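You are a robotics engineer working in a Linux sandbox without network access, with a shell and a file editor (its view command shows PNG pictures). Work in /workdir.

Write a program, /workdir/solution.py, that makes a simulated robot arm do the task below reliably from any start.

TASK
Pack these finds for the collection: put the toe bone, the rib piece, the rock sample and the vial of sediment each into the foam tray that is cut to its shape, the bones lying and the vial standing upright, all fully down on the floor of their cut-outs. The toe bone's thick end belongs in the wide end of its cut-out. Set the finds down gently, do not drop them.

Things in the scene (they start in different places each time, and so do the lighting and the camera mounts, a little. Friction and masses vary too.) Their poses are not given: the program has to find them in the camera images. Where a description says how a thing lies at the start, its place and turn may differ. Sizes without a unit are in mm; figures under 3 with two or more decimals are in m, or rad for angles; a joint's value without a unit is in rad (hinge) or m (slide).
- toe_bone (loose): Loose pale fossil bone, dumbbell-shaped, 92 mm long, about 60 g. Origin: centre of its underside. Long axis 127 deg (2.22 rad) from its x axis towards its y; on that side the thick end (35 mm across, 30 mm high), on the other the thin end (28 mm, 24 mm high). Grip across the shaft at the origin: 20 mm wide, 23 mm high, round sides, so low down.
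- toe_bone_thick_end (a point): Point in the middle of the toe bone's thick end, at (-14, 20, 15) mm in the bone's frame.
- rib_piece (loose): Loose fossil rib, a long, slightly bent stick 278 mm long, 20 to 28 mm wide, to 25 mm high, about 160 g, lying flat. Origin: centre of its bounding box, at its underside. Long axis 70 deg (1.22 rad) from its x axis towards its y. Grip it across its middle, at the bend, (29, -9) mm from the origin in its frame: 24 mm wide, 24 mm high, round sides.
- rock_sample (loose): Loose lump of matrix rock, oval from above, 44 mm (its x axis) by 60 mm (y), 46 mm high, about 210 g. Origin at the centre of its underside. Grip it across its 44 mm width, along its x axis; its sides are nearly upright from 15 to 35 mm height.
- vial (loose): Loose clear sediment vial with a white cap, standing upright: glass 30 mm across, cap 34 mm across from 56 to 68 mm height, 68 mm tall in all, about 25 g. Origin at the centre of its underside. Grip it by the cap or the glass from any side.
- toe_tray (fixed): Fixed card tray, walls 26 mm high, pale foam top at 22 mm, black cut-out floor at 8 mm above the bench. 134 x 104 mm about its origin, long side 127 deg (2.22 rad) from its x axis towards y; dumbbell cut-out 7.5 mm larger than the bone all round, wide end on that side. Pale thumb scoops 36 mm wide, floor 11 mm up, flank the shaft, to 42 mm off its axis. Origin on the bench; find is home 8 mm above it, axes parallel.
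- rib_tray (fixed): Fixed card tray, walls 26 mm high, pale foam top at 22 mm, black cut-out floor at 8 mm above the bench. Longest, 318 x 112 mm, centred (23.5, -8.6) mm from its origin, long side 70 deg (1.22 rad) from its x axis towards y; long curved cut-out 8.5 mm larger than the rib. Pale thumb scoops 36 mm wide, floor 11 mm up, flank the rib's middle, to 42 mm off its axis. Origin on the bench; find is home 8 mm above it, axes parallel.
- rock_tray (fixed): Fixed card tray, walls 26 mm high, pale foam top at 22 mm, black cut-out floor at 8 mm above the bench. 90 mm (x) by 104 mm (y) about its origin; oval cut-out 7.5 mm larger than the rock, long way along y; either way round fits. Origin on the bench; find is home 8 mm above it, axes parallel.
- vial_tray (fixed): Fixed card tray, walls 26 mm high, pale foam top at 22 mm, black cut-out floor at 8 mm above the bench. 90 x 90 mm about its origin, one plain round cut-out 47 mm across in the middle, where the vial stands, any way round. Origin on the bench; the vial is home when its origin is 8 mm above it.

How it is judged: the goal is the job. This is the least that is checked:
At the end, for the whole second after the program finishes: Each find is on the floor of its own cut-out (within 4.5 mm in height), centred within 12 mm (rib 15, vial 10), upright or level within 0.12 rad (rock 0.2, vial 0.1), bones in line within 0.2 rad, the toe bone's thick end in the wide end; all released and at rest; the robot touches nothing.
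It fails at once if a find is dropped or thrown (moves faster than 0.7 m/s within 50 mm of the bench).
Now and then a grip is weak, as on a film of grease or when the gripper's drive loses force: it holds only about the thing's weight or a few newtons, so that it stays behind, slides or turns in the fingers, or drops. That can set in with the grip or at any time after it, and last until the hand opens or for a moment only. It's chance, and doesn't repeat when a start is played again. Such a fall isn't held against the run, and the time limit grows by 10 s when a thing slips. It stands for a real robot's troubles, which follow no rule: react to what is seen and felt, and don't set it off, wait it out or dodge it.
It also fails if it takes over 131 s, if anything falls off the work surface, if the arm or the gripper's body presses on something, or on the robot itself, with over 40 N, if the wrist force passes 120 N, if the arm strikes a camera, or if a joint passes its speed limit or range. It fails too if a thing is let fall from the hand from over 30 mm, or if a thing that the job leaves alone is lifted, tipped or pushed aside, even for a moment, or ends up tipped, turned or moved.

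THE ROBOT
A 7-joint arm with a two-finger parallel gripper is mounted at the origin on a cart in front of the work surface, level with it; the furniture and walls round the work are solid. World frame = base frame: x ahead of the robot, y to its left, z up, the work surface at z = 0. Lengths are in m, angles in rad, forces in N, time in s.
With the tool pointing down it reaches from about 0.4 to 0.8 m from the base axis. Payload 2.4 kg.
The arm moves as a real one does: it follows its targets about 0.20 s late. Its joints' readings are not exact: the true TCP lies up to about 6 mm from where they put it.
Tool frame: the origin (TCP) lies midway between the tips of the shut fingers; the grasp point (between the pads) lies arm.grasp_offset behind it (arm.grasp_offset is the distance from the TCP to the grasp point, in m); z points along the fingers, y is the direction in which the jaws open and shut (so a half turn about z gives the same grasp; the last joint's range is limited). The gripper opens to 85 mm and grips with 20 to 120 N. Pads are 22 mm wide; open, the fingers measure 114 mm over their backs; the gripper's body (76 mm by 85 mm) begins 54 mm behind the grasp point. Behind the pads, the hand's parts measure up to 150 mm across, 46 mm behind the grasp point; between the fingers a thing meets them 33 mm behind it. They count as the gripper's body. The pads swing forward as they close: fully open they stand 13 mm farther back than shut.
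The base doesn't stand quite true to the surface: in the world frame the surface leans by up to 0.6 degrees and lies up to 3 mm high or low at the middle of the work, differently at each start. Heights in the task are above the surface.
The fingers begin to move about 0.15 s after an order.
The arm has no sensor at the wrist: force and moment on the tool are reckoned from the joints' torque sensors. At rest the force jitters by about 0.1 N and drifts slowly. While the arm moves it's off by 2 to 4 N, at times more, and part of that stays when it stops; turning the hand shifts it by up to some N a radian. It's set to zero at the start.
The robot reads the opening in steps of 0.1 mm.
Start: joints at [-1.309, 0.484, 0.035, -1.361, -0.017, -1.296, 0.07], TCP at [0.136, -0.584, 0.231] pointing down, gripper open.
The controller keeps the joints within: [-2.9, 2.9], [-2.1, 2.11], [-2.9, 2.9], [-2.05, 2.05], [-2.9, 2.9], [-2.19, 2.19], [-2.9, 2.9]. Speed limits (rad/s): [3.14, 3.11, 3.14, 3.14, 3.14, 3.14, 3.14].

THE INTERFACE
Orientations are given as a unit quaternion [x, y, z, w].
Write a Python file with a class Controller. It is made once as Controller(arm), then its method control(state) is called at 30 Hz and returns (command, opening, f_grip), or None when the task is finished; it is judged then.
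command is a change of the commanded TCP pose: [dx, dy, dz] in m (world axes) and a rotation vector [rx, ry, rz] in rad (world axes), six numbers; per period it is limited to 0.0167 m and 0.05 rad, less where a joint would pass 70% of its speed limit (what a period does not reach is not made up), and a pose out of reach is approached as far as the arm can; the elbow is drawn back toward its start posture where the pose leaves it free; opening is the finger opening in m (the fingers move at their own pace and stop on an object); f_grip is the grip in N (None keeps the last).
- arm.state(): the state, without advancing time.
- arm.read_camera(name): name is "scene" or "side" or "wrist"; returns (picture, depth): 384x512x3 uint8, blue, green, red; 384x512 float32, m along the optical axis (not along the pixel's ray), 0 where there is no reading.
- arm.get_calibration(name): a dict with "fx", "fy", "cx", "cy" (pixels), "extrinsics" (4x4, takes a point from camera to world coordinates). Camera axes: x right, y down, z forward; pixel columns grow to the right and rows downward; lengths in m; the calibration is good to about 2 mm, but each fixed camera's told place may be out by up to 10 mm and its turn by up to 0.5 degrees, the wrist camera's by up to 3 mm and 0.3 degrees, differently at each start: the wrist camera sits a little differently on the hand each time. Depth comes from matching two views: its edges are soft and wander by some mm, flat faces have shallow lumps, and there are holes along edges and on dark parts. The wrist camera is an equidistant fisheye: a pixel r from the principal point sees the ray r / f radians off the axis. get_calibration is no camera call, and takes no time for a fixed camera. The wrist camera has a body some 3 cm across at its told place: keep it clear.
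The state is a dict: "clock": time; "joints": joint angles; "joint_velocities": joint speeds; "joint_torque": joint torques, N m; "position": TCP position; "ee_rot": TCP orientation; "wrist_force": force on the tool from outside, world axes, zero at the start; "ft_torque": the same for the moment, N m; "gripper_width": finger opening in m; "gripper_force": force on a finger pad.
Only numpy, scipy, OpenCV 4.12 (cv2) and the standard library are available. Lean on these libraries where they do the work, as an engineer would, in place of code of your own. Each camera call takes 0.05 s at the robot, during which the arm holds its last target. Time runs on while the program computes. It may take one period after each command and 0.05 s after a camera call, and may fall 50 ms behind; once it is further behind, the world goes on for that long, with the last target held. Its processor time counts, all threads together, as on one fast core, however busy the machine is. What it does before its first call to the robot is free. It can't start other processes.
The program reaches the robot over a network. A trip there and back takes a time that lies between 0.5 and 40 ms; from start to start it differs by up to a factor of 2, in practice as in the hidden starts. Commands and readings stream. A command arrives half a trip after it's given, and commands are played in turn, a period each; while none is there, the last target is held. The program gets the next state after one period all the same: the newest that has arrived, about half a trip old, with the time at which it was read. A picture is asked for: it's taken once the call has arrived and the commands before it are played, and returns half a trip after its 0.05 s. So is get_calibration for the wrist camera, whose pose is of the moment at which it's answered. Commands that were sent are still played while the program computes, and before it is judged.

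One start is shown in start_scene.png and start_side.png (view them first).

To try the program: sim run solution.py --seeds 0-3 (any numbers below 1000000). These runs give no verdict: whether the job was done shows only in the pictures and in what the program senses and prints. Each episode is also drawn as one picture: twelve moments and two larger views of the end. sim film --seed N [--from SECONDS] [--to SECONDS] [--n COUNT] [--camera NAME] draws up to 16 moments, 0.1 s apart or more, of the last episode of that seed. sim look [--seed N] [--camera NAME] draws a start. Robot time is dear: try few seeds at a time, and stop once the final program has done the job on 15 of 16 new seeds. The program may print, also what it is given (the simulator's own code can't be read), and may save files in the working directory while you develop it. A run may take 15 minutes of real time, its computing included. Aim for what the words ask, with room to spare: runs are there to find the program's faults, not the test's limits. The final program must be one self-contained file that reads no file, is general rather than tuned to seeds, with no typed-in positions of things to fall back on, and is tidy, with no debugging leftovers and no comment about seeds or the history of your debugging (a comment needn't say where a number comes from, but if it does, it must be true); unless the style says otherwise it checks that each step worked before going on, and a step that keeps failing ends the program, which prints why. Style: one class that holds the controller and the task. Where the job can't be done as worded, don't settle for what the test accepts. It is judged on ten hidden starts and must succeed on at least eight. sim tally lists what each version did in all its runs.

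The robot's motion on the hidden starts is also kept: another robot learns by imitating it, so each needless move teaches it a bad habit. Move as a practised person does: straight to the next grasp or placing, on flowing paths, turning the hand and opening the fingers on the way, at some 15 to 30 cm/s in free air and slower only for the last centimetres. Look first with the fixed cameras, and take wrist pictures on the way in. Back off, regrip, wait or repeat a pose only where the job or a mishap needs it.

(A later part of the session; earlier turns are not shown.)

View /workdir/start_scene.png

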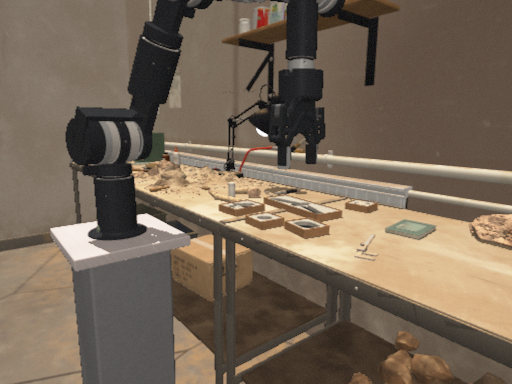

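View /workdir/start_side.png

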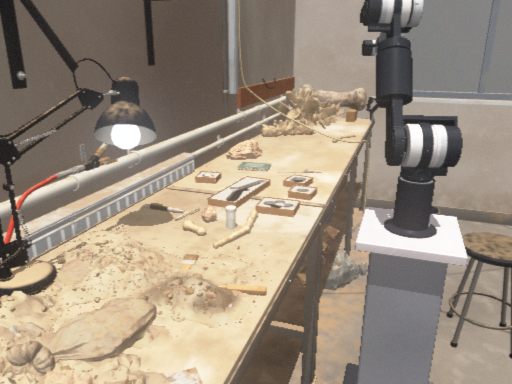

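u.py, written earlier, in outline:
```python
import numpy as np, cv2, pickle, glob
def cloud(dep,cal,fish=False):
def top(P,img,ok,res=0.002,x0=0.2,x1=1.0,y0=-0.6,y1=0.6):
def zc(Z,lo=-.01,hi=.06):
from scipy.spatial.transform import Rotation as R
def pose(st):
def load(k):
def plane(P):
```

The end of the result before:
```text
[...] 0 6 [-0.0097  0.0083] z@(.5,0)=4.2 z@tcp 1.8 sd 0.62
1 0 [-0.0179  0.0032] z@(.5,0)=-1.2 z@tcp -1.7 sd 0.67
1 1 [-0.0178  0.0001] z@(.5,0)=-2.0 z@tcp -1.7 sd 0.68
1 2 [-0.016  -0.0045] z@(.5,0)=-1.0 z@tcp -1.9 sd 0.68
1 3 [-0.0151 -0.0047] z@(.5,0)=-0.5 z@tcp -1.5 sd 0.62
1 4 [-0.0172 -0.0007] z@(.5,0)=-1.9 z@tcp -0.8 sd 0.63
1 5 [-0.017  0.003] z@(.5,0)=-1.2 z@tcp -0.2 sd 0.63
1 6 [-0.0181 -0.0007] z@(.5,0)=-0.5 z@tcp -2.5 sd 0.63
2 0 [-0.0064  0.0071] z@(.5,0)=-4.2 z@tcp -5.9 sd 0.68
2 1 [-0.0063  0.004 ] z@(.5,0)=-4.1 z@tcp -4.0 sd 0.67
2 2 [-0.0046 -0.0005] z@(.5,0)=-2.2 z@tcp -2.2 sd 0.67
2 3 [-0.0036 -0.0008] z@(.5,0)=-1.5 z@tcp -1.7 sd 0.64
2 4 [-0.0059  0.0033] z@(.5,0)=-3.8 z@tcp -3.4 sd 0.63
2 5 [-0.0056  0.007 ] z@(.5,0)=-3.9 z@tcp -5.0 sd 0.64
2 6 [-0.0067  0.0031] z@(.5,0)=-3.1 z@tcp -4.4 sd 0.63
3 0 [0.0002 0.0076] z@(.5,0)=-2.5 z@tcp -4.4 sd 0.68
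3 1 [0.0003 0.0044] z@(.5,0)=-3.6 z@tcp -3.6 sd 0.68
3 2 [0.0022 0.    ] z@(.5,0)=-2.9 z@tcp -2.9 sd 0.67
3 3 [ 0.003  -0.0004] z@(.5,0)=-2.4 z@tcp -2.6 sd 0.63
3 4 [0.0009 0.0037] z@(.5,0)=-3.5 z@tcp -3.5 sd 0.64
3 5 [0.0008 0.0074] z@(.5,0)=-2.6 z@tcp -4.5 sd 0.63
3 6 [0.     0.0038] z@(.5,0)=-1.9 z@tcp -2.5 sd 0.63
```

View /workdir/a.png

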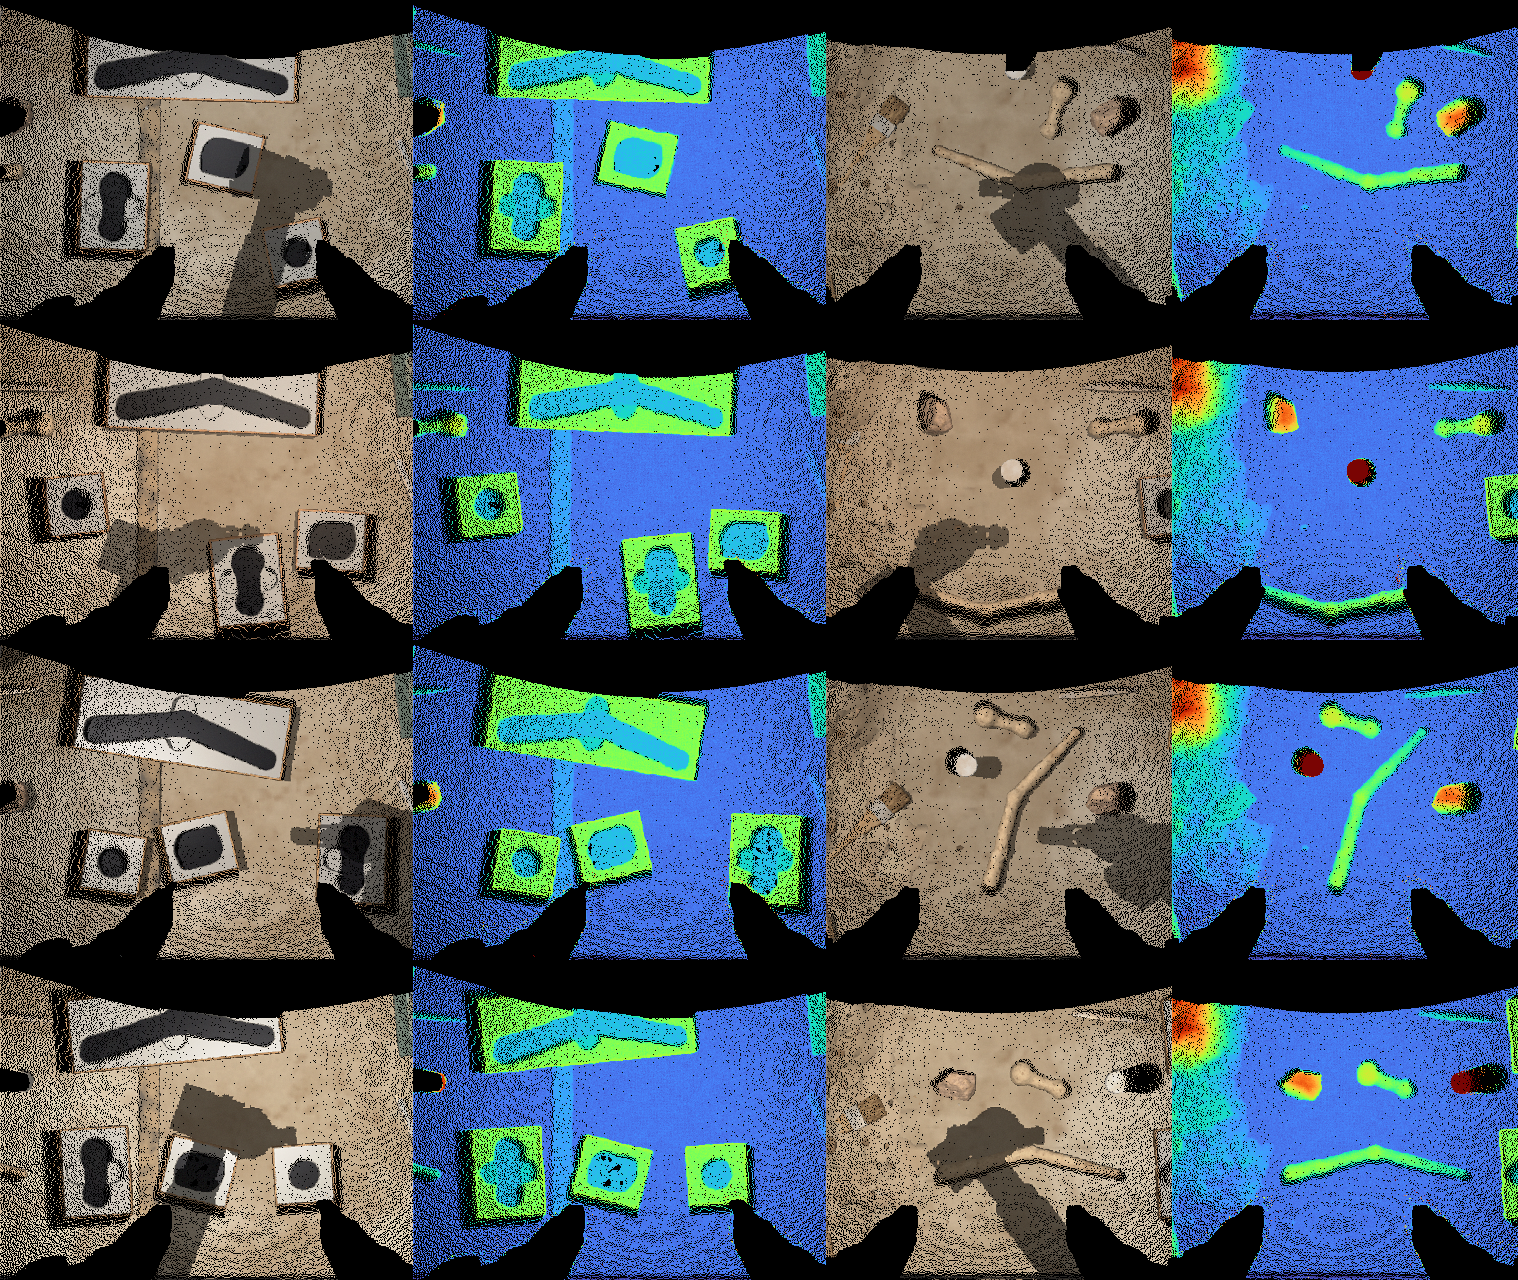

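```bash
cd /workdir; cat > v4.py <<'E'
from u import *
from scipy import ndimage as ni
from scipy.interpolate import griddata
# finger clouds in tool frame
rows=[]
for k in range(4):
    o=load(k); p=o['pics'][2]; c=dict(o['cal']['wrist'],extrinsics=o['X']); im,d=p['pic']; P=cloud(d,c,True)*1e3
    g=cv2.dilate(d,np.ones((5,5)))-cv2.erode(np.where(d>0,d,9).astype('f'),np.ones((5,5)))
    m=(d>0)&(d<.2)&(g<.012); Q=P[m]
    ims=[]
    for a,b,off in ((1,2,(70,70)),(0,2,(30,70)),(1,0,(70,35))):
        I=np.zeros((280,off[0]*8,3),np.uint8); u=((Q[:,a]+off[0])*4).astype(int); v=((Q[:,b]+off[1])*4).astype(int); s=(u>=0)&(u<I.shape[1])&(v>=0)&(v<280)&((Q[:,2]>-50)|(b==2))
        I[(off[1]*4)%40::40]=60;I[:,::40]=60;I[v[s],u[s]]=255; ims.append(I)
    ims.append(cv2.resize(np.clip(im[220:360,116:396]*2.,0,255).astype('u1'),None,fx=2,fy=2,interpolation=0))
    rows.append(np.hstack(ims))
cv2.imwrite('b.png',np.vstack(rows))
# object crops
tiles=[];segs=[]
for k in range(4):
    o=load(k); r=[p for p in o['pics'] if p['tag']=='rest']
    for i in (1,2,3,4):
        P,C,pl,s=wcloud(o,r[i]); m=(P[:,2]>.004)&(P[:,2]<.075)&(P[:,1]>.08)&(P[:,1]<.46)&(P[:,0]<.7)&(P[:,0]>.3)
        P=P[m];C=C[m]; ij=(P[:,:2]/.003).astype(int); G=np.zeros((300,300),bool); G[tuple(ij[P[:,2]>.012].T)]=1
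        L,n=ni.label(ni.binary_dilation(G,iterations=2)); l=L[tuple(ij.T)]
        for j in range(1,n+1):
            Q=P[l==j]
            if len(Q)<400: continue
            e=max(cv2.minAreaRect(Q[:,:2].astype('f'))[1]); h=np.percentile(Q[:,2],99)
            kind='vial' if h>.06 else 'rock' if h>.04 else 'rib' if e>.25 else 'toe' if .08<e<.115 and h>.028 else None
            if kind: segs.append((kind,k,i,Q,C[l==j],(pose(r[i]['st'])@o['X'])[:3,3])); print(kind,k,i,len(Q),round(e,3),round(h,4))
pickle.dump(segs,open('d/segs.pkl','wb'))
def tile(Q,w,h):
    c=Q[Q[:,2]>.012,:2].mean(0); V=np.linalg.svd(Q[Q[:,2]>.012,:2]-c,full_matrices=False)[2][0]; M=np.array([V,[-V[1],V[0]]]); q=(Q[:,:2]-c)@M.T
    y,x=np.mgrid[h/2:-h/2:-1,-w/2:w/2]/3000
    from scipy.spatial import cKDTree
    dd,ii=cKDTree(q).query(np.c_[x.ravel(),y.ravel()]); Z=np.where(dd<.0015,Q[ii,2],np.nan).reshape(x.shape); return zc(Z,0,.05 if Q[:,2].max()>.04 else .032)
A=np.hstack([tile(s[3],240,240) for s in segs if s[0]=='rock' and s[2] in(2,3)][:8]); B=np.hstack([tile(s[3],360,180) for s in segs if s[0]=='toe' and s[2] in (2,3)][:5]); Cc=np.hstack([tile(s[3],960,240) for s in segs if s[0]=='rib' and s[2]==3 and s[1] in(0,3)][:2])
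cv2.imwrite('a.png',np.vstack([np.pad(a,((0,0),(0,1920-a.shape[1]),(0,0))) for a in (A,B,Cc)]))
E
python3 v4.py
```

View /workdir/a.png

View /workdir/b.png

```text
rib 0 1 3190 0.277 0.0243
toe 0 1 1600 0.096 0.0296
rock 0 1 1380 0.063 0.0457
vial 0 1 1245 0.084 0.0693
rib 0 2 4493 0.282 0.0243
rock 0 2 1497 0.061 0.0456
toe 0 2 1862 0.096 0.0295
vial 0 2 806 0.046 0.0693
toe 0 3 3469 0.1 0.0295
rock 0 3 2634 0.06 0.0455
rock 0 4 2075 0.061 0.0458
rock 1 1 1333 0.275 0.0457
vial 1 1 1176 0.091 0.0698
vial 1 2 1119 0.044 0.07
rock 1 2 1645 0.066 0.046
vial 1 3 606 0.179 0.0667
vial 1 3 2639 0.048 0.0699
rock 1 3 2941 0.058 0.0458
rib 2 1 3157 0.285 0.0242
rock 2 1 1523 0.065 0.0458
vial 2 1 885 0.075 0.0695
toe 2 1 1121 0.103 0.0295
rib 2 2 4417 0.284 0.0243
rock 2 2 1474 0.05 0.0455
vial 2 2 1204 0.048 0.0702
toe 2 2 2377 0.113 0.0282
toe 2 2 1899 0.097 0.0298
rib 2 3 8421 0.27 0.028
vial 2 3 727 0.123 0.0715
rock 2 3 2519 0.051 0.0457
vial 2 3 2942 0.054 0.07
toe 2 3 2407 0.081 0.0287
rib 2 4 4748 0.278 0.0239
rock 2 4 3005 0.07 0.0459
rib 3 1 2829 0.289 0.0242
rock 3 1 948 0.074 0.0453
toe 3 1 1380 0.102 0.0297
vial 3 1 720 0.047 0.0698
rib 3 2 4049 0.277 0.0242
rock 3 2 1830 0.064 0.0457
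toe 3 2 1904 0.095 0.0297
vial 3 2 1037 0.035 0.0699
rock 3 3 7454 0.386 0.0401
rock 3 3 3737 0.067 0.0458
toe 3 3 3625 0.096 0.0298
vial 3 3 2080 0.033 0.0696
toe 3 4 2058 0.106 0.0294
vial 3 4 1188 0.074 0.0699
Traceback (most recent call last):
  File "/workdir/v4.py", line 37, in <module>
    A=np.hstack([tile(s[3],240,240) for s in segs if s[0]=='rock' and s[2] in(2,3)][:8]); B=np.hstack([tile(s[3],360,180) for s in segs if s[0]=='toe' and s[2] in (2,3)][:5]); Cc=np.hstack([tile(s[3],960,240) for s in segs if s[0]=='rib' and s[2]==3 and s[1] in(0,3)][:2])
                                                                                                                                                                                   ~~~~~~~~~^^^^^^^^^^^^^^^^^^^^^^^^^^^^^^^^^^^^^^^^^^^^^^^^^^^^^^^^^^^^^^^^^^^^^^^^^^^^^^^^^^^^
ValueError: need at least one array to concatenate
```

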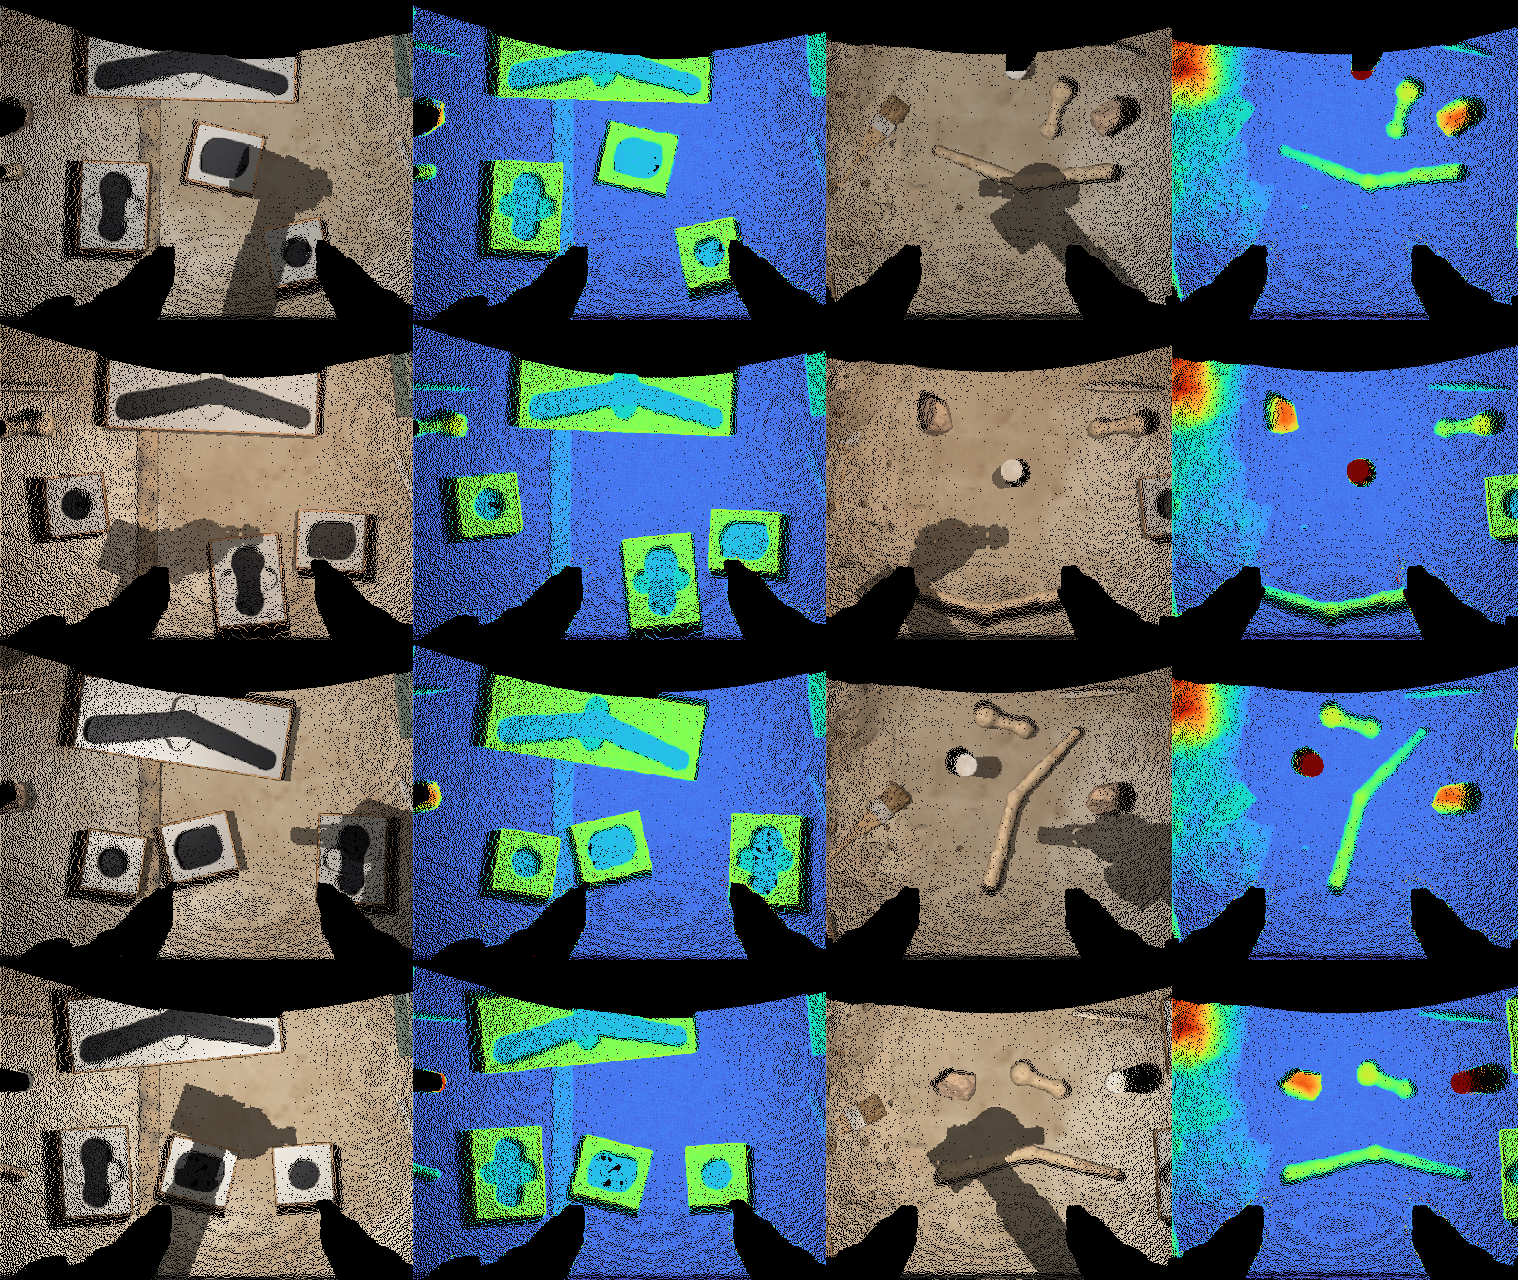

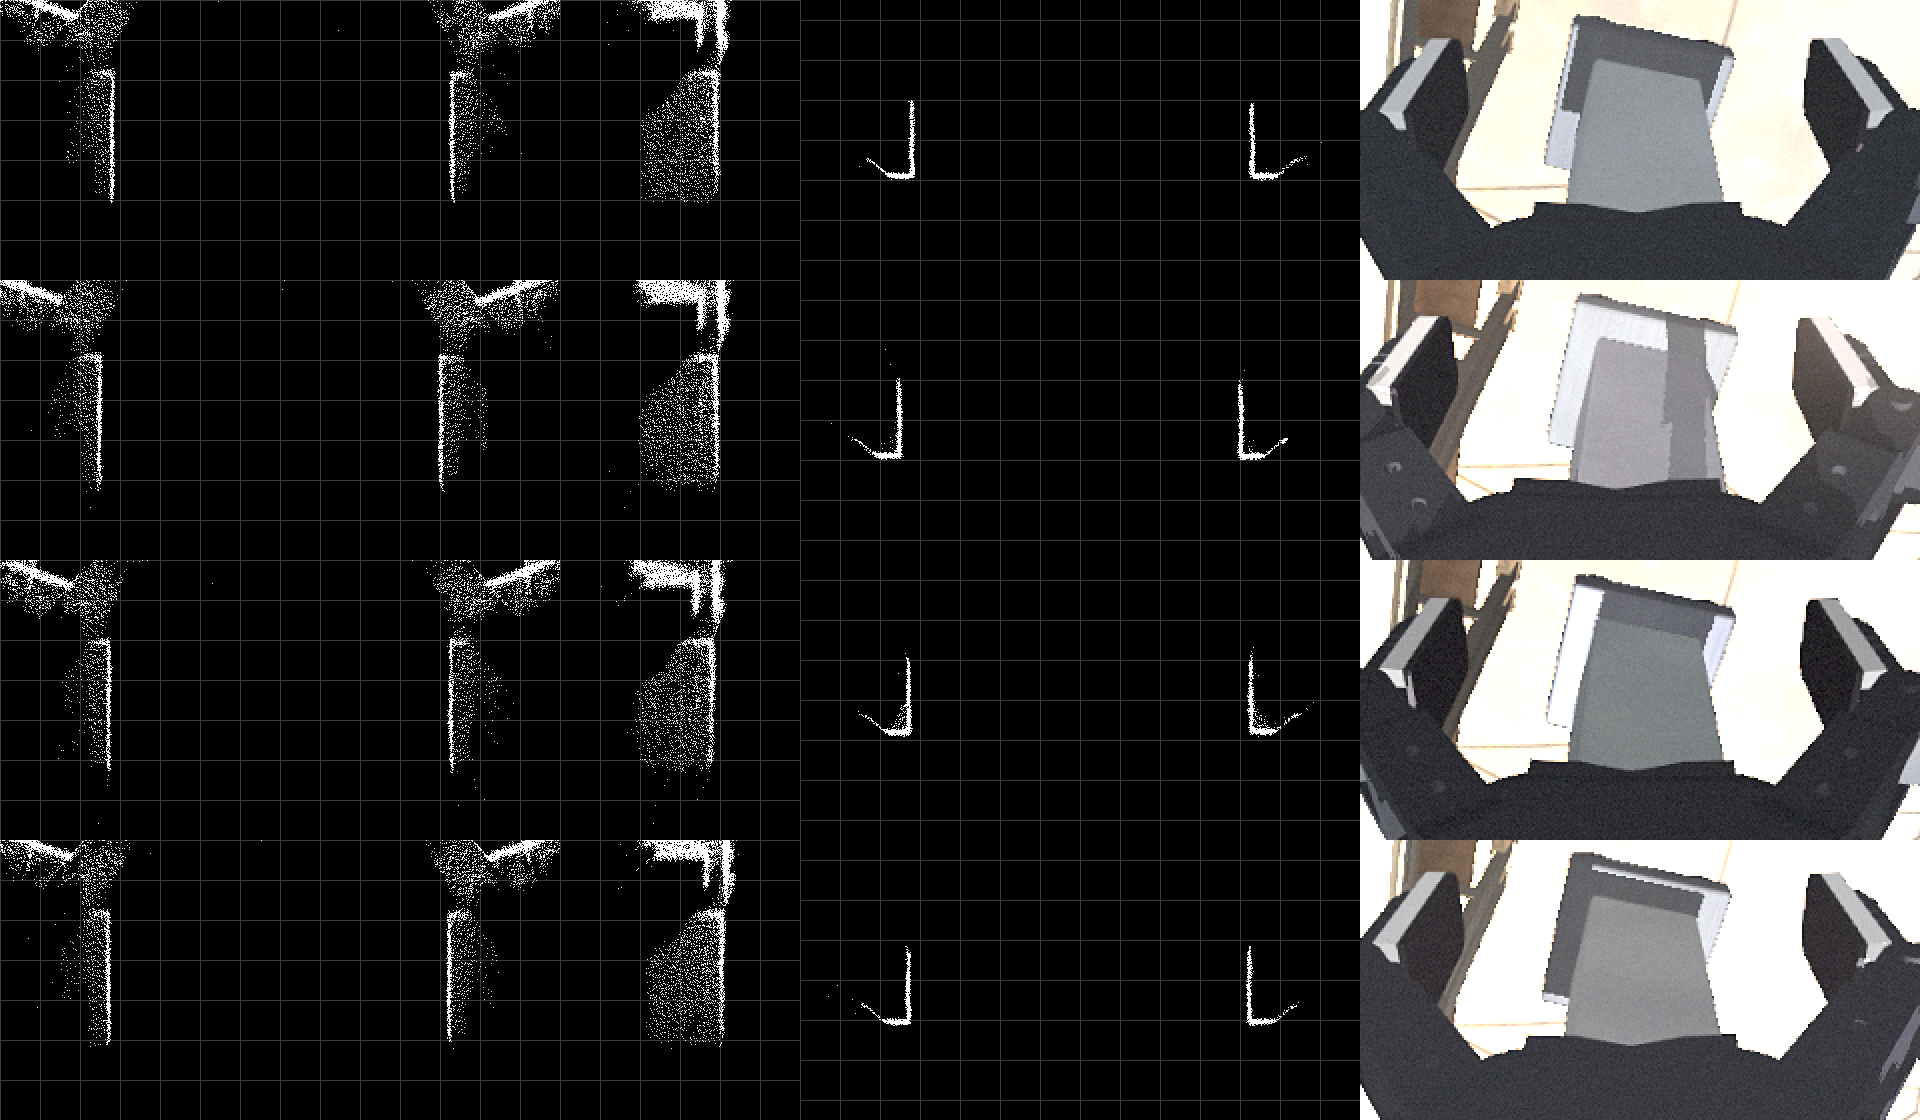

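```bash
cd /workdir; sed -i "s/s\[0\]=='rib' and s\[2\]==3 and s\[1\] in(0,3)/s[0]=='rib' and s[2]==2/" v4.py; python3 v4.py >/dev/null
cat > v5.py <<'E'
from u import *
from scipy.spatial import cKDTree
def tile(Q,c,w,h):
    y,x=np.mgrid[h/2:-h/2:-1,-w/2:w/2]/3000
    dd,ii=cKDTree(Q[:,:2]).query(np.c_[c[0]+y.ravel(),c[1]-x.ravel()]); Z=np.where(dd<.0012,Q[ii,2],np.nan).reshape(x.shape); return zc(Z,0,.03)
o=load(0); r=[p for p in o['pics'] if p['tag']=='rest']
def g(i):
    P=wcloud(o,r[i])[0]; return P[P[:,2]<.05]
cv2.imwrite('b.png',np.vstack([tile(g(6),(.68,-.16),1200,450),np.hstack([tile(g(4),(.47,-.06),400,500),tile(g(5),(.53,-.22),400,500),tile(g(5),(.40,-.32),400,500)])]))
# timing
from scipy.spatial.transform import Slerp
from scipy.optimize import minimize_scalar
for k in range(4):
    o=load(k); t,ix=np.unique([s['clock'] for s in o['log']],return_index=True); L=[o['log'][i] for i in ix]
    pos=np.array([s['position'] for s in L]); sl=Slerp(t,R.from_quat([s['ee_rot'] for s in L]))
    def at(tt):
        T=np.eye(4);T[:3,:3]=sl(tt).as_matrix();T[:3,3]=[np.interp(tt,t,pos[:,j]) for j in range(3)];return T
    ps=o['pics']
    for i,p in enumerate(ps):
        if p['tag']!='mov': continue
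        ref=next(q for q in ps[i:] if q['tag']=='rest'); P=wcloud(o,ref)[0]; P=P[P[:,2]<.06]; tr=cKDTree(P)
        res=[]
        ds=np.arange(-.1,.011,.005)
        for d in ds:
            Q=wcloud(o,p,at(p['st']['clock']+d))[0];Q=Q[(Q[:,2]>.018)&(Q[:,2]<.03)&(Q[:,0]<.66)&(Q[:,0]>.42)&(abs(Q[:,1]-ref['st']['position'][1])<.2)][::2]
            res.append(np.mean(np.minimum(tr.query(Q)[0],.004)**2))
        print(k,i,'dur %.3f'%(p['st']['clock']-p['t0']),'best %.3f'%ds[np.argmin(res)],'v %.2f'%(np.linalg.norm(at(p['t0'])[:3,3]-p['st']['position'])/(p['st']['clock']-p['t0'])))
o=load(0)
for s in o['log'][28:90]: print('%.3f'%s['clock'],np.round(s['position'][0],4),None if s.get('cmd') is None else np.round(s['cmd'][0],4),np.round(s['joint_velocities'][0],3))
print([(round(s['clock'],2),round(s['gripper_width'],4),round(s['gripper_force'],1)) for s in o['log'] if 10.4<s['clock']<11.5])
E
python3 v5.py 2>/dev/null
```

View /workdir/a.png

View /workdir/b.png

```text
0 3 dur 0.083 best -0.055 v 0.29
0 4 dur 0.083 best -0.050 v 0.23
0 6 dur 0.083 best -0.055 v 0.21
0 7 dur 0.083 best -0.050 v 0.23
0 9 dur 0.083 best -0.045 v 0.23
0 10 dur 0.083 best -0.045 v 0.25
0 13 dur 0.083 best -0.050 v 0.26
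0 15 dur 0.092 best -0.050 v 0.24
0 17 dur 0.083 best -0.040 v 0.23
1 3 dur 0.083 best -0.055 v 0.29
1 4 dur 0.092 best -0.060 v 0.22
1 6 dur 0.083 best -0.055 v 0.21
1 7 dur 0.083 best -0.055 v 0.23
1 9 dur 0.083 best -0.060 v 0.23
1 10 dur 0.083 best -0.050 v 0.25
1 13 dur 0.083 best -0.055 v 0.26
1 15 dur 0.083 best -0.055 v 0.24
1 17 dur 0.083 best -0.050 v 0.23
2 3 dur 0.083 best -0.060 v 0.29
2 4 dur 0.083 best -0.055 v 0.23
2 6 dur 0.083 best -0.060 v 0.21
2 7 dur 0.083 best -0.055 v 0.23
2 9 dur 0.083 best -0.060 v 0.23
2 10 dur 0.083 best -0.055 v 0.25
2 13 dur 0.083 best -0.055 v 0.26
2 15 dur 0.083 best -0.055 v 0.24
2 17 dur 0.083 best -0.045 v 0.23
3 3 dur 0.083 best -0.055 v 0.29
3 4 dur 0.075 best -0.045 v 0.23
3 6 dur 0.083 best -0.055 v 0.21
3 7 dur 0.083 best -0.055 v 0.23
3 9 dur 0.083 best -0.055 v 0.23
3 10 dur 0.083 best -0.050 v 0.25
3 13 dur 0.075 best -0.045 v 0.26
3 15 dur 0.083 best -0.055 v 0.24
3 17 dur 0.083 best -0.050 v 0.23
1.108 0.1879 0.2248 0.266
1.142 0.1931 0.231 0.277
1.175 0.1984 0.2373 0.287
1.208 0.2039 0.2437 0.299
1.242 0.2095 0.2502 0.307
1.275 0.2153 0.2567 0.317
1.308 0.2212 0.2634 0.327
1.342 0.2273 0.2701 0.335
1.375 0.2334 0.2769 0.344
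1.408 0.2397 0.2837 0.351
1.442 0.2461 0.2905 0.359
1.475 0.2525 0.2974 0.365
1.508 0.2591 0.3043 0.372
1.542 0.2657 0.3112 0.378
1.575 0.2724 0.3181 0.382
1.608 0.2791 0.3249 0.387
1.642 0.2859 0.3318 0.391
1.675 0.2926 0.3386 0.394
1.708 0.2995 0.3454 0.397
1.742 0.3063 0.3521 0.399
1.775 0.3131 0.3587 0.401
1.858 0.3301 None 0.402
1.892 0.3368 0.3653 0.377
1.925 0.3428 0.3718 0.32
1.958 0.3477 0.3782 0.259
1.992 0.3517 0.3845 0.236
2.025 0.3554 0.3907 0.242
2.058 0.3593 0.3967 0.263
2.092 0.3638 0.4027 0.289
2.125 0.3689 0.4085 0.314
2.158 0.3743 0.4141 0.332
2.192 0.3801 0.4196 0.344
2.225 0.3859 0.4249 0.352
2.258 0.3918 0.43 0.354
2.292 0.3974 0.4349 0.353
2.325 0.4028 0.4397 0.349
2.358 0.4081 0.4442 0.345
2.442 0.4213 None 0.327
2.475 0.4263 0.4485 0.301
2.508 0.4309 0.4525 0.253
2.542 0.4346 0.4564 0.202
2.575 0.4377 0.4599 0.182
2.608 0.4405 0.4633 0.183
2.642 0.4433 0.4663 0.193
2.675 0.4465 0.4691 0.207
2.708 0.4498 0.4716 0.217
2.742 0.4533 0.4737 0.224
2.775 0.4568 0.4756 0.225
2.808 0.4602 0.4772 0.223
2.842 0.4632 0.4784 0.217
2.875 0.4661 0.4793 0.208
2.908 0.4687 0.4798 0.196
2.942 0.4711 0.48 0.184
2.975 0.4734 0.48 0.171
3.008 0.4754 0.48 0.16
3.042 0.477 0.48 0.146
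3.075 0.4781 0.48 0.13
3.108 0.4787 0.48 0.116
3.142 0.4791 0.48 0.105
3.175 0.4793 0.48 0.096
3.208 0.4794 0.48 0.09
3.242 0.4795 0.48 0.086
[(10.42, 0.05, 0.0), (10.45, 0.05, 0.0), (10.48, 0.05, 0.0), (10.52, 0.05, 0.0), (10.55, 0.05, 0.0), (10.58, 0.05, 0.0), (10.62, 0.0486, 0.0), (10.65, 0.0441, 0.0), (10.68, 0.0393, 0.0), (10.72, 0.0343, 0.0), (10.75, 0.0292, 0.0), (10.78, 0.0243, 0.0), (10.82, 0.0192, 0.0), (10.85, 0.0142, 0.0), (10.88, 0.0092, 0.0), (10.92, 0.0042, 0.0), (10.95, 0.0005, 0.0), (10.98, 0.0, 0.0), (11.02, 0.0, 0.0), (11.05, 0.0, 0.0), (11.08, 0.0, 0.0), (11.12, 0.0, 0.0), (11.15, 0.0, 0.0), (11.18, 0.0, 0.0), (11.22, 0.0, 0.0), (11.25, 0.0, 0.0), (11.33, 0.0, 0.0), (11.37, 0.0, 0.0), (11.4, 0.0, 0.0), (11.43, 0.0, 0.0), (11.47, 0.0, 0.0)]
```

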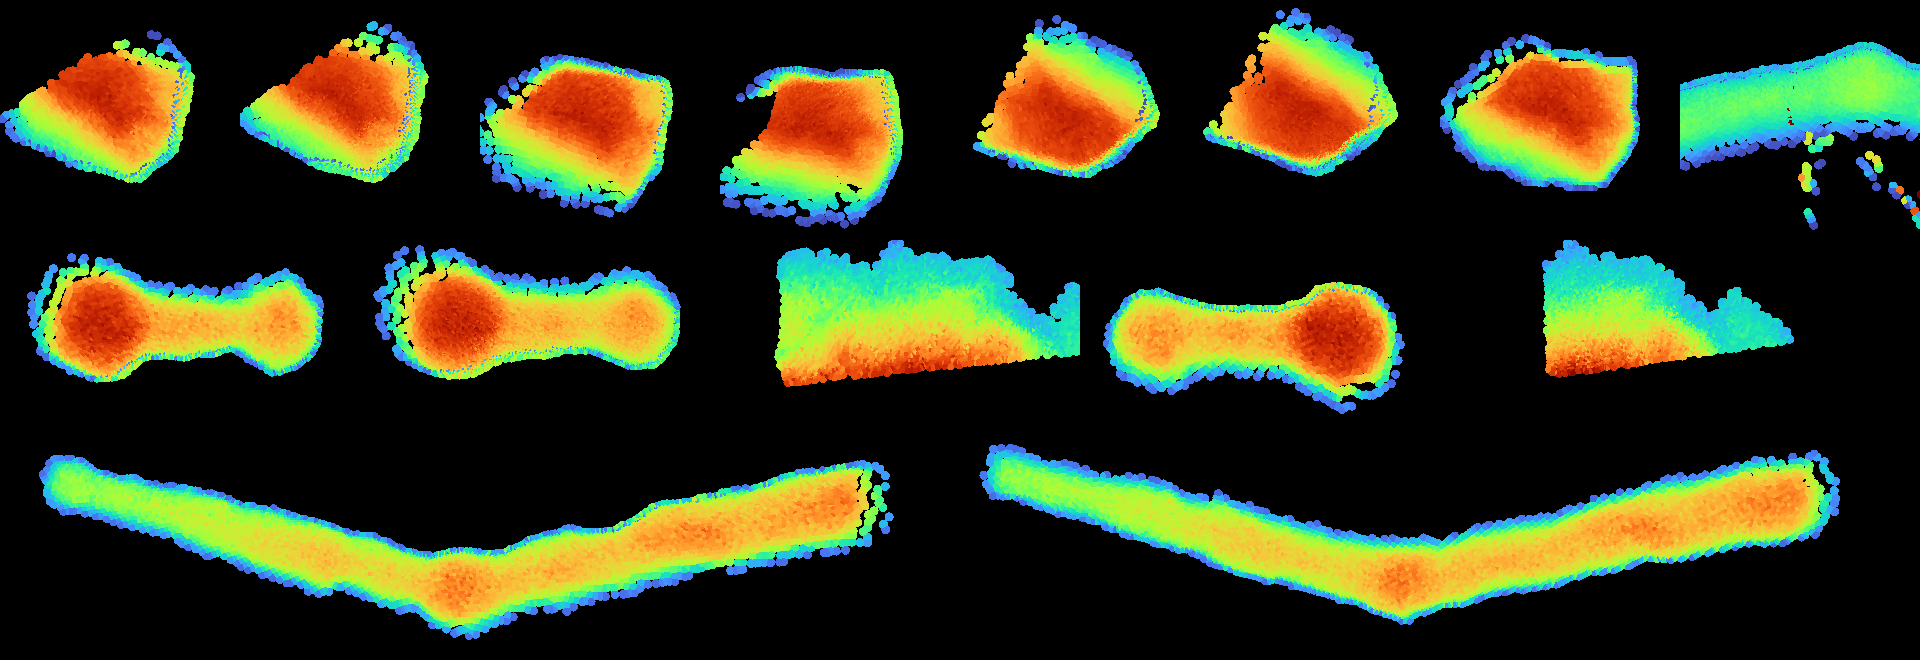

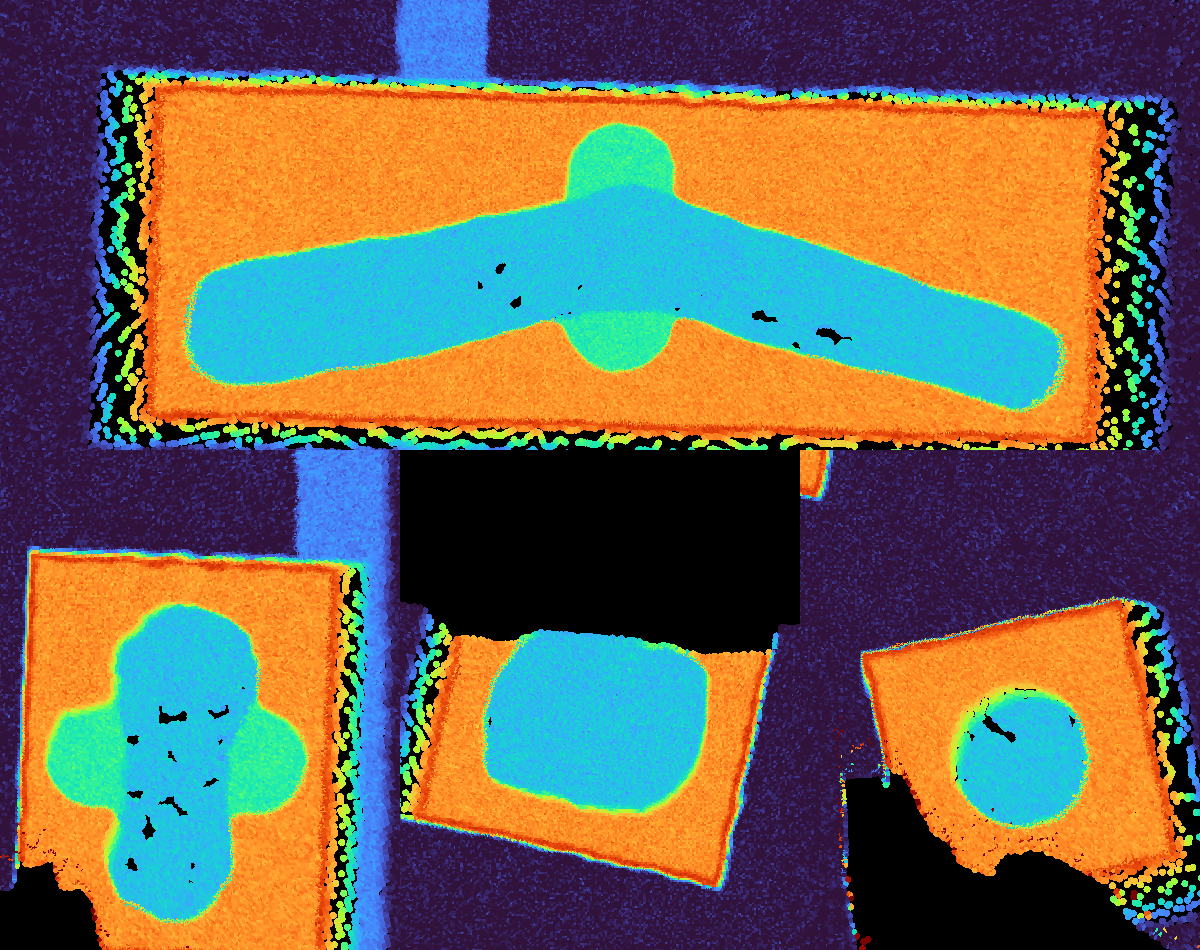

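```bash
cd /workdir; cat > m1.py <<'E'
from u import *
from scipy import ndimage as ni
from scipy.spatial import cKDTree, ConvexHull
from scipy.spatial.transform import Slerp
segs=[];edges=[]
for k in range(4):
    o=load(k); t,ix=np.unique([s['clock'] for s in o['log']],return_index=True); L=[o['log'][i] for i in ix]
    pos=np.array([s['position'] for s in L]); sl=Slerp(t,R.from_quat([s['ee_rot'] for s in L]))
    for i,p in enumerate(o['pics'][3:]):
        tt=p['st']['clock']-.053;T=np.eye(4);T[:3,:3]=sl(tt).as_matrix();T[:3,3]=[np.interp(tt,t,pos[:,j]) for j in range(3)]
        c=dict(o['cal']['wrist'],extrinsics=T@o['X']); im,d=p['pic'];P=cloud(d,c,True); eye=c['extrinsics'][:3,3]
        r=np.linalg.norm(P-eye,axis=2); g=np.hypot(cv2.Sobel(r,-1,1,0),cv2.Sobel(r,-1,0,1))/8*c['fx']/(r+1e-9)
        good=cv2.erode(((d>0)&(g<2.2)).astype('u1'),cv2.getStructuringElement(cv2.MORPH_CROSS,(3,3)))>0
        pl,s=plane(P[d>0]); P[...,2]-=P[...,:2]@pl[:2]+pl[2]; P=P[good]
        P=P[(P[:,2]>.004)&(P[:,2]<.075)&(P[:,1]>.08)&(P[:,1]<.44)&(P[:,0]<.7)&(P[:,0]>.3)]
        ij=(P[:,:2]/.003).astype(int); G=np.zeros((300,300),bool); G[tuple(ij[P[:,2]>.012].T)]=1
        Lb,n=ni.label(ni.binary_dilation(G,iterations=2)); l=Lb[tuple(ij.T)]
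        for j in range(1,n+1):
            Q=P[l==j]
            if len(Q)<400: continue
            e,w=sorted(cv2.minAreaRect(Q[:,:2].astype('f'))[1])[::-1]; h=np.percentile(Q[:,2],99)
            kind='vial' if h>.06 and e<.045 else 'rock' if .05>h>.043 and e<.07 else 'rib' if e>.25 and h<.026 else 'toe' if .08<e<.1 and h>.028 and w<.04 else None
            if kind: segs.append((kind,k,i,Q*1e3,eye*1e3))
pickle.dump(segs,open('d/segs.pkl','wb'))
print([(s[0],s[1],s[2],len(s[3])) for s in segs])
E
python3 m1.py
cat > m2.py <<'E'
from u import *
from scipy.optimize import least_squares
from scipy.spatial import cKDTree
np.set_printoptions(precision=1,suppress=True,linewidth=150)
segs=pickle.load(open('d/segs.pkl','rb')); rng=np.random.default_rng(0)
def loc(Q,p):
    c,s=np.cos(p[2]),np.sin(p[2]); d=Q-[p[0],p[1],0]; return d@np.array([[c,-s,0],[s,c,0],[0,0,1]])
def chain(P,N):
    a,b=N[:-1],N[1:]; d=b-a; w=P[:,None]-a[:,:3]; t=np.clip((w*d[:,:3]).sum(2)/(d[:,:3]**2).sum(1),0,1)
    return (np.linalg.norm(w-t[...,None]*d[:,:3],axis=2)-a[:,3]-t*d[:,3]).min(1)
def ball(P,b): return np.linalg.norm(P-b[:3],axis=1)-b[3]
def toe(P,m): m=m.reshape(-1,4); return np.minimum(np.minimum(ball(P,m[0]),ball(P,m[1])),chain(P,m[2:]))
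def rib(P,m): m=m.reshape(-1,4); return np.minimum(ball(P,m[0]),chain(P,m[1:]))
for kind,f,m0 in (('toe',toe,[28,0,13,17.5,-32,0,11,14,25,0,12,11,0,0,13,10,-30,0,12,11]),('rib',rib,[0,0,12,13,128,31,12,13,70,18,12,12,0,0,11,11,-70,20,10,10,-132,38,9,9])):
    m0=np.array(m0,float); S=[s[3][rng.choice(len(s[3]),500)] for s in segs if s[0]==kind]; ps=[]
    for Q in S:
        c=Q.mean(0); rs=[least_squares(lambda p:f(loc(Q[:150],p),m0),[c[0],c[1],a],x_scale=[1,1,.02]) for a in np.arange(8)*np.pi/4]; ps.append(min(rs,key=lambda r:r.cost).x)
    n=len(m0)
    r=least_squares(lambda x:np.concatenate([f(loc(Q,x[n+3*i:n+3*i+3]),x[:n]) for i,Q in enumerate(S)]+[(x[:n]-m0)*.5]),np.r_[m0,np.ravel(ps)],loss='soft_l1',x_scale='jac',max_nfev=30)
    print(kind,len(S),r.x[:n].reshape(-1,4),np.std(r.fun))
    A=np.vstack([loc(s[3],r.x[n+3*i:n+3*i+3]) for i,s in enumerate([s for s in segs if s[0]==kind])]); np.save('d/'+kind,A)
S=sorted([s for s in segs if s[0]=='rock'],key=lambda s:np.hypot(*(s[3].mean(0)-s[4])[:2])/s[4][2])
def normals(Q,eye):
    nb=Q[cKDTree(Q).query(Q,25)[1]]; nb=nb-nb.mean(1,keepdims=True); n=np.linalg.eigh(np.einsum('nki,nkj->nij',nb,nb))[1][:,:,0]; return n*np.sign(((eye-Q)*n).sum(1))[:,None]
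c=S[0][3].mean(0); p=[c[0],c[1],0]; M=loc(S[0][3],p); N=normals(S[0][3],S[0][4])
for s in S[1:]:
    Q=s[3]; q=Q[rng.choice(len(Q),300)]; tr=cKDTree(M); c=Q[Q[:,2]>35].mean(0)
    def res(p):
        l=loc(q,p); d,i=tr.query(l); return np.r_[((l-M[i])*N[i]).sum(1),.4*d]
    r=min([least_squares(res,[c[0],c[1],a],loss='cauchy',x_scale=[1,1,.04],max_nfev=30) for a in np.arange(12)*np.pi/6],key=lambda r:r.cost)
    print(s[1],s[2],round(r.cost),round(r.x[2]%6.283,2),end=' | ')
    M=np.vstack([M,loc(Q,r.x)]); N=np.vstack([N,loc(normals(Q,s[4]),[0,0,r.x[2]])])
np.save('d/rock',np.c_[M,N])
print()
for a in range(0,180,5):
    l=loc(M,[0,0,np.radians(a)]); print(a,np.diff(np.percentile(l[:,:2],[.05,99.95],axis=0),axis=0),end=' ')
E
python3 m2.py
cat > m3.py <<'E'
from u import *
def view(P,a,b,c,w,h,s,lo,hi):
    I=np.full((h,w),np.nan); o=np.argsort(P[:,c]);P=P[o]; u=(P[:,a]*s+w/2).astype(int); v=(h/2-(P[:,b]-(20 if b==2 else 0))*s).astype(int); m=(u>=0)&(u<w)&(v>=0)&(v<h); I[v[m],u[m]]=P[m,c]; return zc(I,lo,hi)
r=np.load('d/rock.npy');t=np.load('d/toe.npy');b=np.load('d/rib.npy')
cv2.imwrite('a.png',np.vstack([np.hstack([view(r,0,1,2,500,450,6,0,50),view(r,0,2,1,500,450,6,-30,30),view(r,1,2,0,500,450,6,-30,30)]),np.hstack([view(t,0,1,2,500,300,5,0,32),view(t,0,2,1,500,300,5,-20,20),view(t,1,2,0,500,300,5,-50,50)]),view(b-[0,15,0],0,1,2,1500,350,5,0,26)]))
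E
python3 m3.py
```

View /workdir/a.png

```text
[('toe', 0, 4, 712), ('rib', 0, 5, 1694), ('toe', 0, 5, 943), ('rock', 0, 5, 557), ('vial', 0, 5, 618), ('rib', 0, 6, 2178), ('toe', 0, 6, 1091), ('rock', 0, 6, 757), ('vial', 0, 6, 599), ('rib', 0, 7, 2487), ('toe', 0, 7, 1092), ('rock', 0, 7, 882), ('rib', 0, 8, 2601), ('toe', 0, 8, 1032), ('rock', 0, 8, 975), ('rib', 0, 9, 5383), ('toe', 0, 9, 2165), ('rock', 0, 9, 1489), ('rib', 0, 10, 5592), ('rock', 0, 10, 1730), ('rock', 0, 11, 1080), ('rock', 0, 12, 873), ('vial', 1, 5, 601), ('vial', 1, 6, 512), ('rock', 1, 6, 606), ('vial', 1, 7, 606), ('rock', 1, 7, 587), ('vial', 1, 8, 615), ('rock', 1, 8, 686), ('vial', 1, 9, 1783), ('rock', 1, 9, 1414), ('vial', 1, 10, 1526), ('rock', 1, 10, 1263), ('rock', 2, 3, 462), ('rib', 2, 4, 1152), ('rock', 2, 4, 551), ('rib', 2, 5, 1738), ('rock', 2, 5, 705), ('vial', 2, 5, 508), ('rib', 2, 6, 1997), ('rock', 2, 6, 845), ('vial', 2, 6, 573), ('rib', 2, 7, 2265), ('rock', 2, 7, 859), ('vial', 2, 7, 544), ('toe', 2, 7, 993), ('rib', 2, 8, 2580), ('rock', 2, 8, 632), ('vial', 2, 8, 637), ('toe', 2, 8, 1061), ('rib', 2, 9, 5243), ('rock', 2, 9, 1079), ('vial', 2, 9, 1714), ('rib', 2, 10, 5057), ('rock', 2, 10, 1611), ('vial', 2, 10, 1204), ('rib', 2, 11, 3067), ('rock', 2, 11, 1834), ('rock', 2, 12, 1165), ('rock', 2, 15, 693), ('rib', 3, 5, 1464), ('rock', 3, 5, 499), ('rib', 3, 6, 1840), ('toe', 3, 6, 987), ('rock', 3, 6, 533), ('vial', 3, 6, 441), ('rib', 3, 7, 2264), ('rock', 3, 7, 751), ('toe', 3, 7, 1095), ('vial', 3, 7, 455), ('rib', 3, 8, 2331), ('rock', 3, 8, 1041), ('toe', 3, 8, 1095), ('vial', 3, 8, 443), ('rib', 3, 9, 3858), ('rock', 3, 9, 2188), ('toe', 3, 9, 2350), ('vial', 3, 9, 1255), ('rib', 3, 10, 4571), ('toe', 3, 10, 2334), ('rock', 3, 10, 1332), ('vial', 3, 10, 1218), ('vial', 3, 11, 660)]
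toe 13 [[ 27.4  -0.5   9.8  19.6]
 [-31.8  -0.1   8.5  15. ]
 [ 22.    0.   17.5  11.7]
 [ 12.    0.7  12.7  10.1]
 [-29.9  -0.1  13.3   7.5]] 0.8011231090581545
rib 20 [[  -0.     2.2    9.6   14.7]
 [ 129.3   30.4   11.8   11.8]
 [  69.3   18.3   13.1    9.3]
 [  -1.     0.3   11.4    9.2]
 [ -49.9   14.3   11.1    9. ]
 [-134.4   38.4    8.8    5.7]] 0.8962674731779128
0 6 57 3.6 | 2 7 52 6.27 | 3 8 49 5.86 | 0 7 30 3.49 | 3 9 29 5.88 | 2 10 22 6.27 | 2 5 17 6.28 | 0 5 15 3.51 | 1 8 17 4.72 | 0 10 17 3.52 | 2 11 12 6.22 | 1 9 20 4.71 | 0 11 55 3.6 | 2 8 158 6.23 | 3 7 16 5.84 | 0 8 20 3.48 | 1 7 42 4.75 | 2 4 13 6.18 | 3 10 18 5.79 | 2 9 60 6.2 | 0 9 21 3.45 | 3 6 19 5.83 | 1 10 39 4.71 | 2 12 16 6.16 | 2 3 13 6.28 | 1 6 34 4.71 | 0 12 36 3.58 | 3 5 20 5.8 | 2 15 25 6.09 | 
0 [[44.5 53.4]] 5 [[42.5 54.2]] 10 [[40.8 54.8]] 15 [[40.5 55.1]] 20 [[40.8 55.3]] 25 [[41.8 55.5]] 30 [[43.2 56. ]] 35 [[44.4 56.4]] 40 [[45.4 56.5]] 45 [[46.2 56.3]] 50 [[46.9 55.6]] 55 [[47.4 54.8]] 60 [[48.1 53.9]] 65 [[48.7 52.9]] 70 [[49.1 51.7]] 75 [[49.9 50.2]] 80 [[51.  48.7]] 85 [[52.2 46.8]] 90 [[53.4 44.5]] 95 [[54.2 42.5]] 100 [[54.8 40.8]] 105 [[55.1 40.5]] 110 [[55.3 40.8]] 115 [[55.5 41.8]] 120 [[56.  43.2]] 125 [[56.4 44.4]] 130 [[56.5 45.4]] 135 [[56.3 46.2]] 140 [[55.6 46.9]] 145 [[54.8 47.4]] 150 [[53.9 48.1]] 155 [[52.9 48.7]] 160 [[51.7 49.1]] 165 [[50.2 49.9]] 170 [[48.7 51. ]] 175 [[46.8 52.2]]
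```

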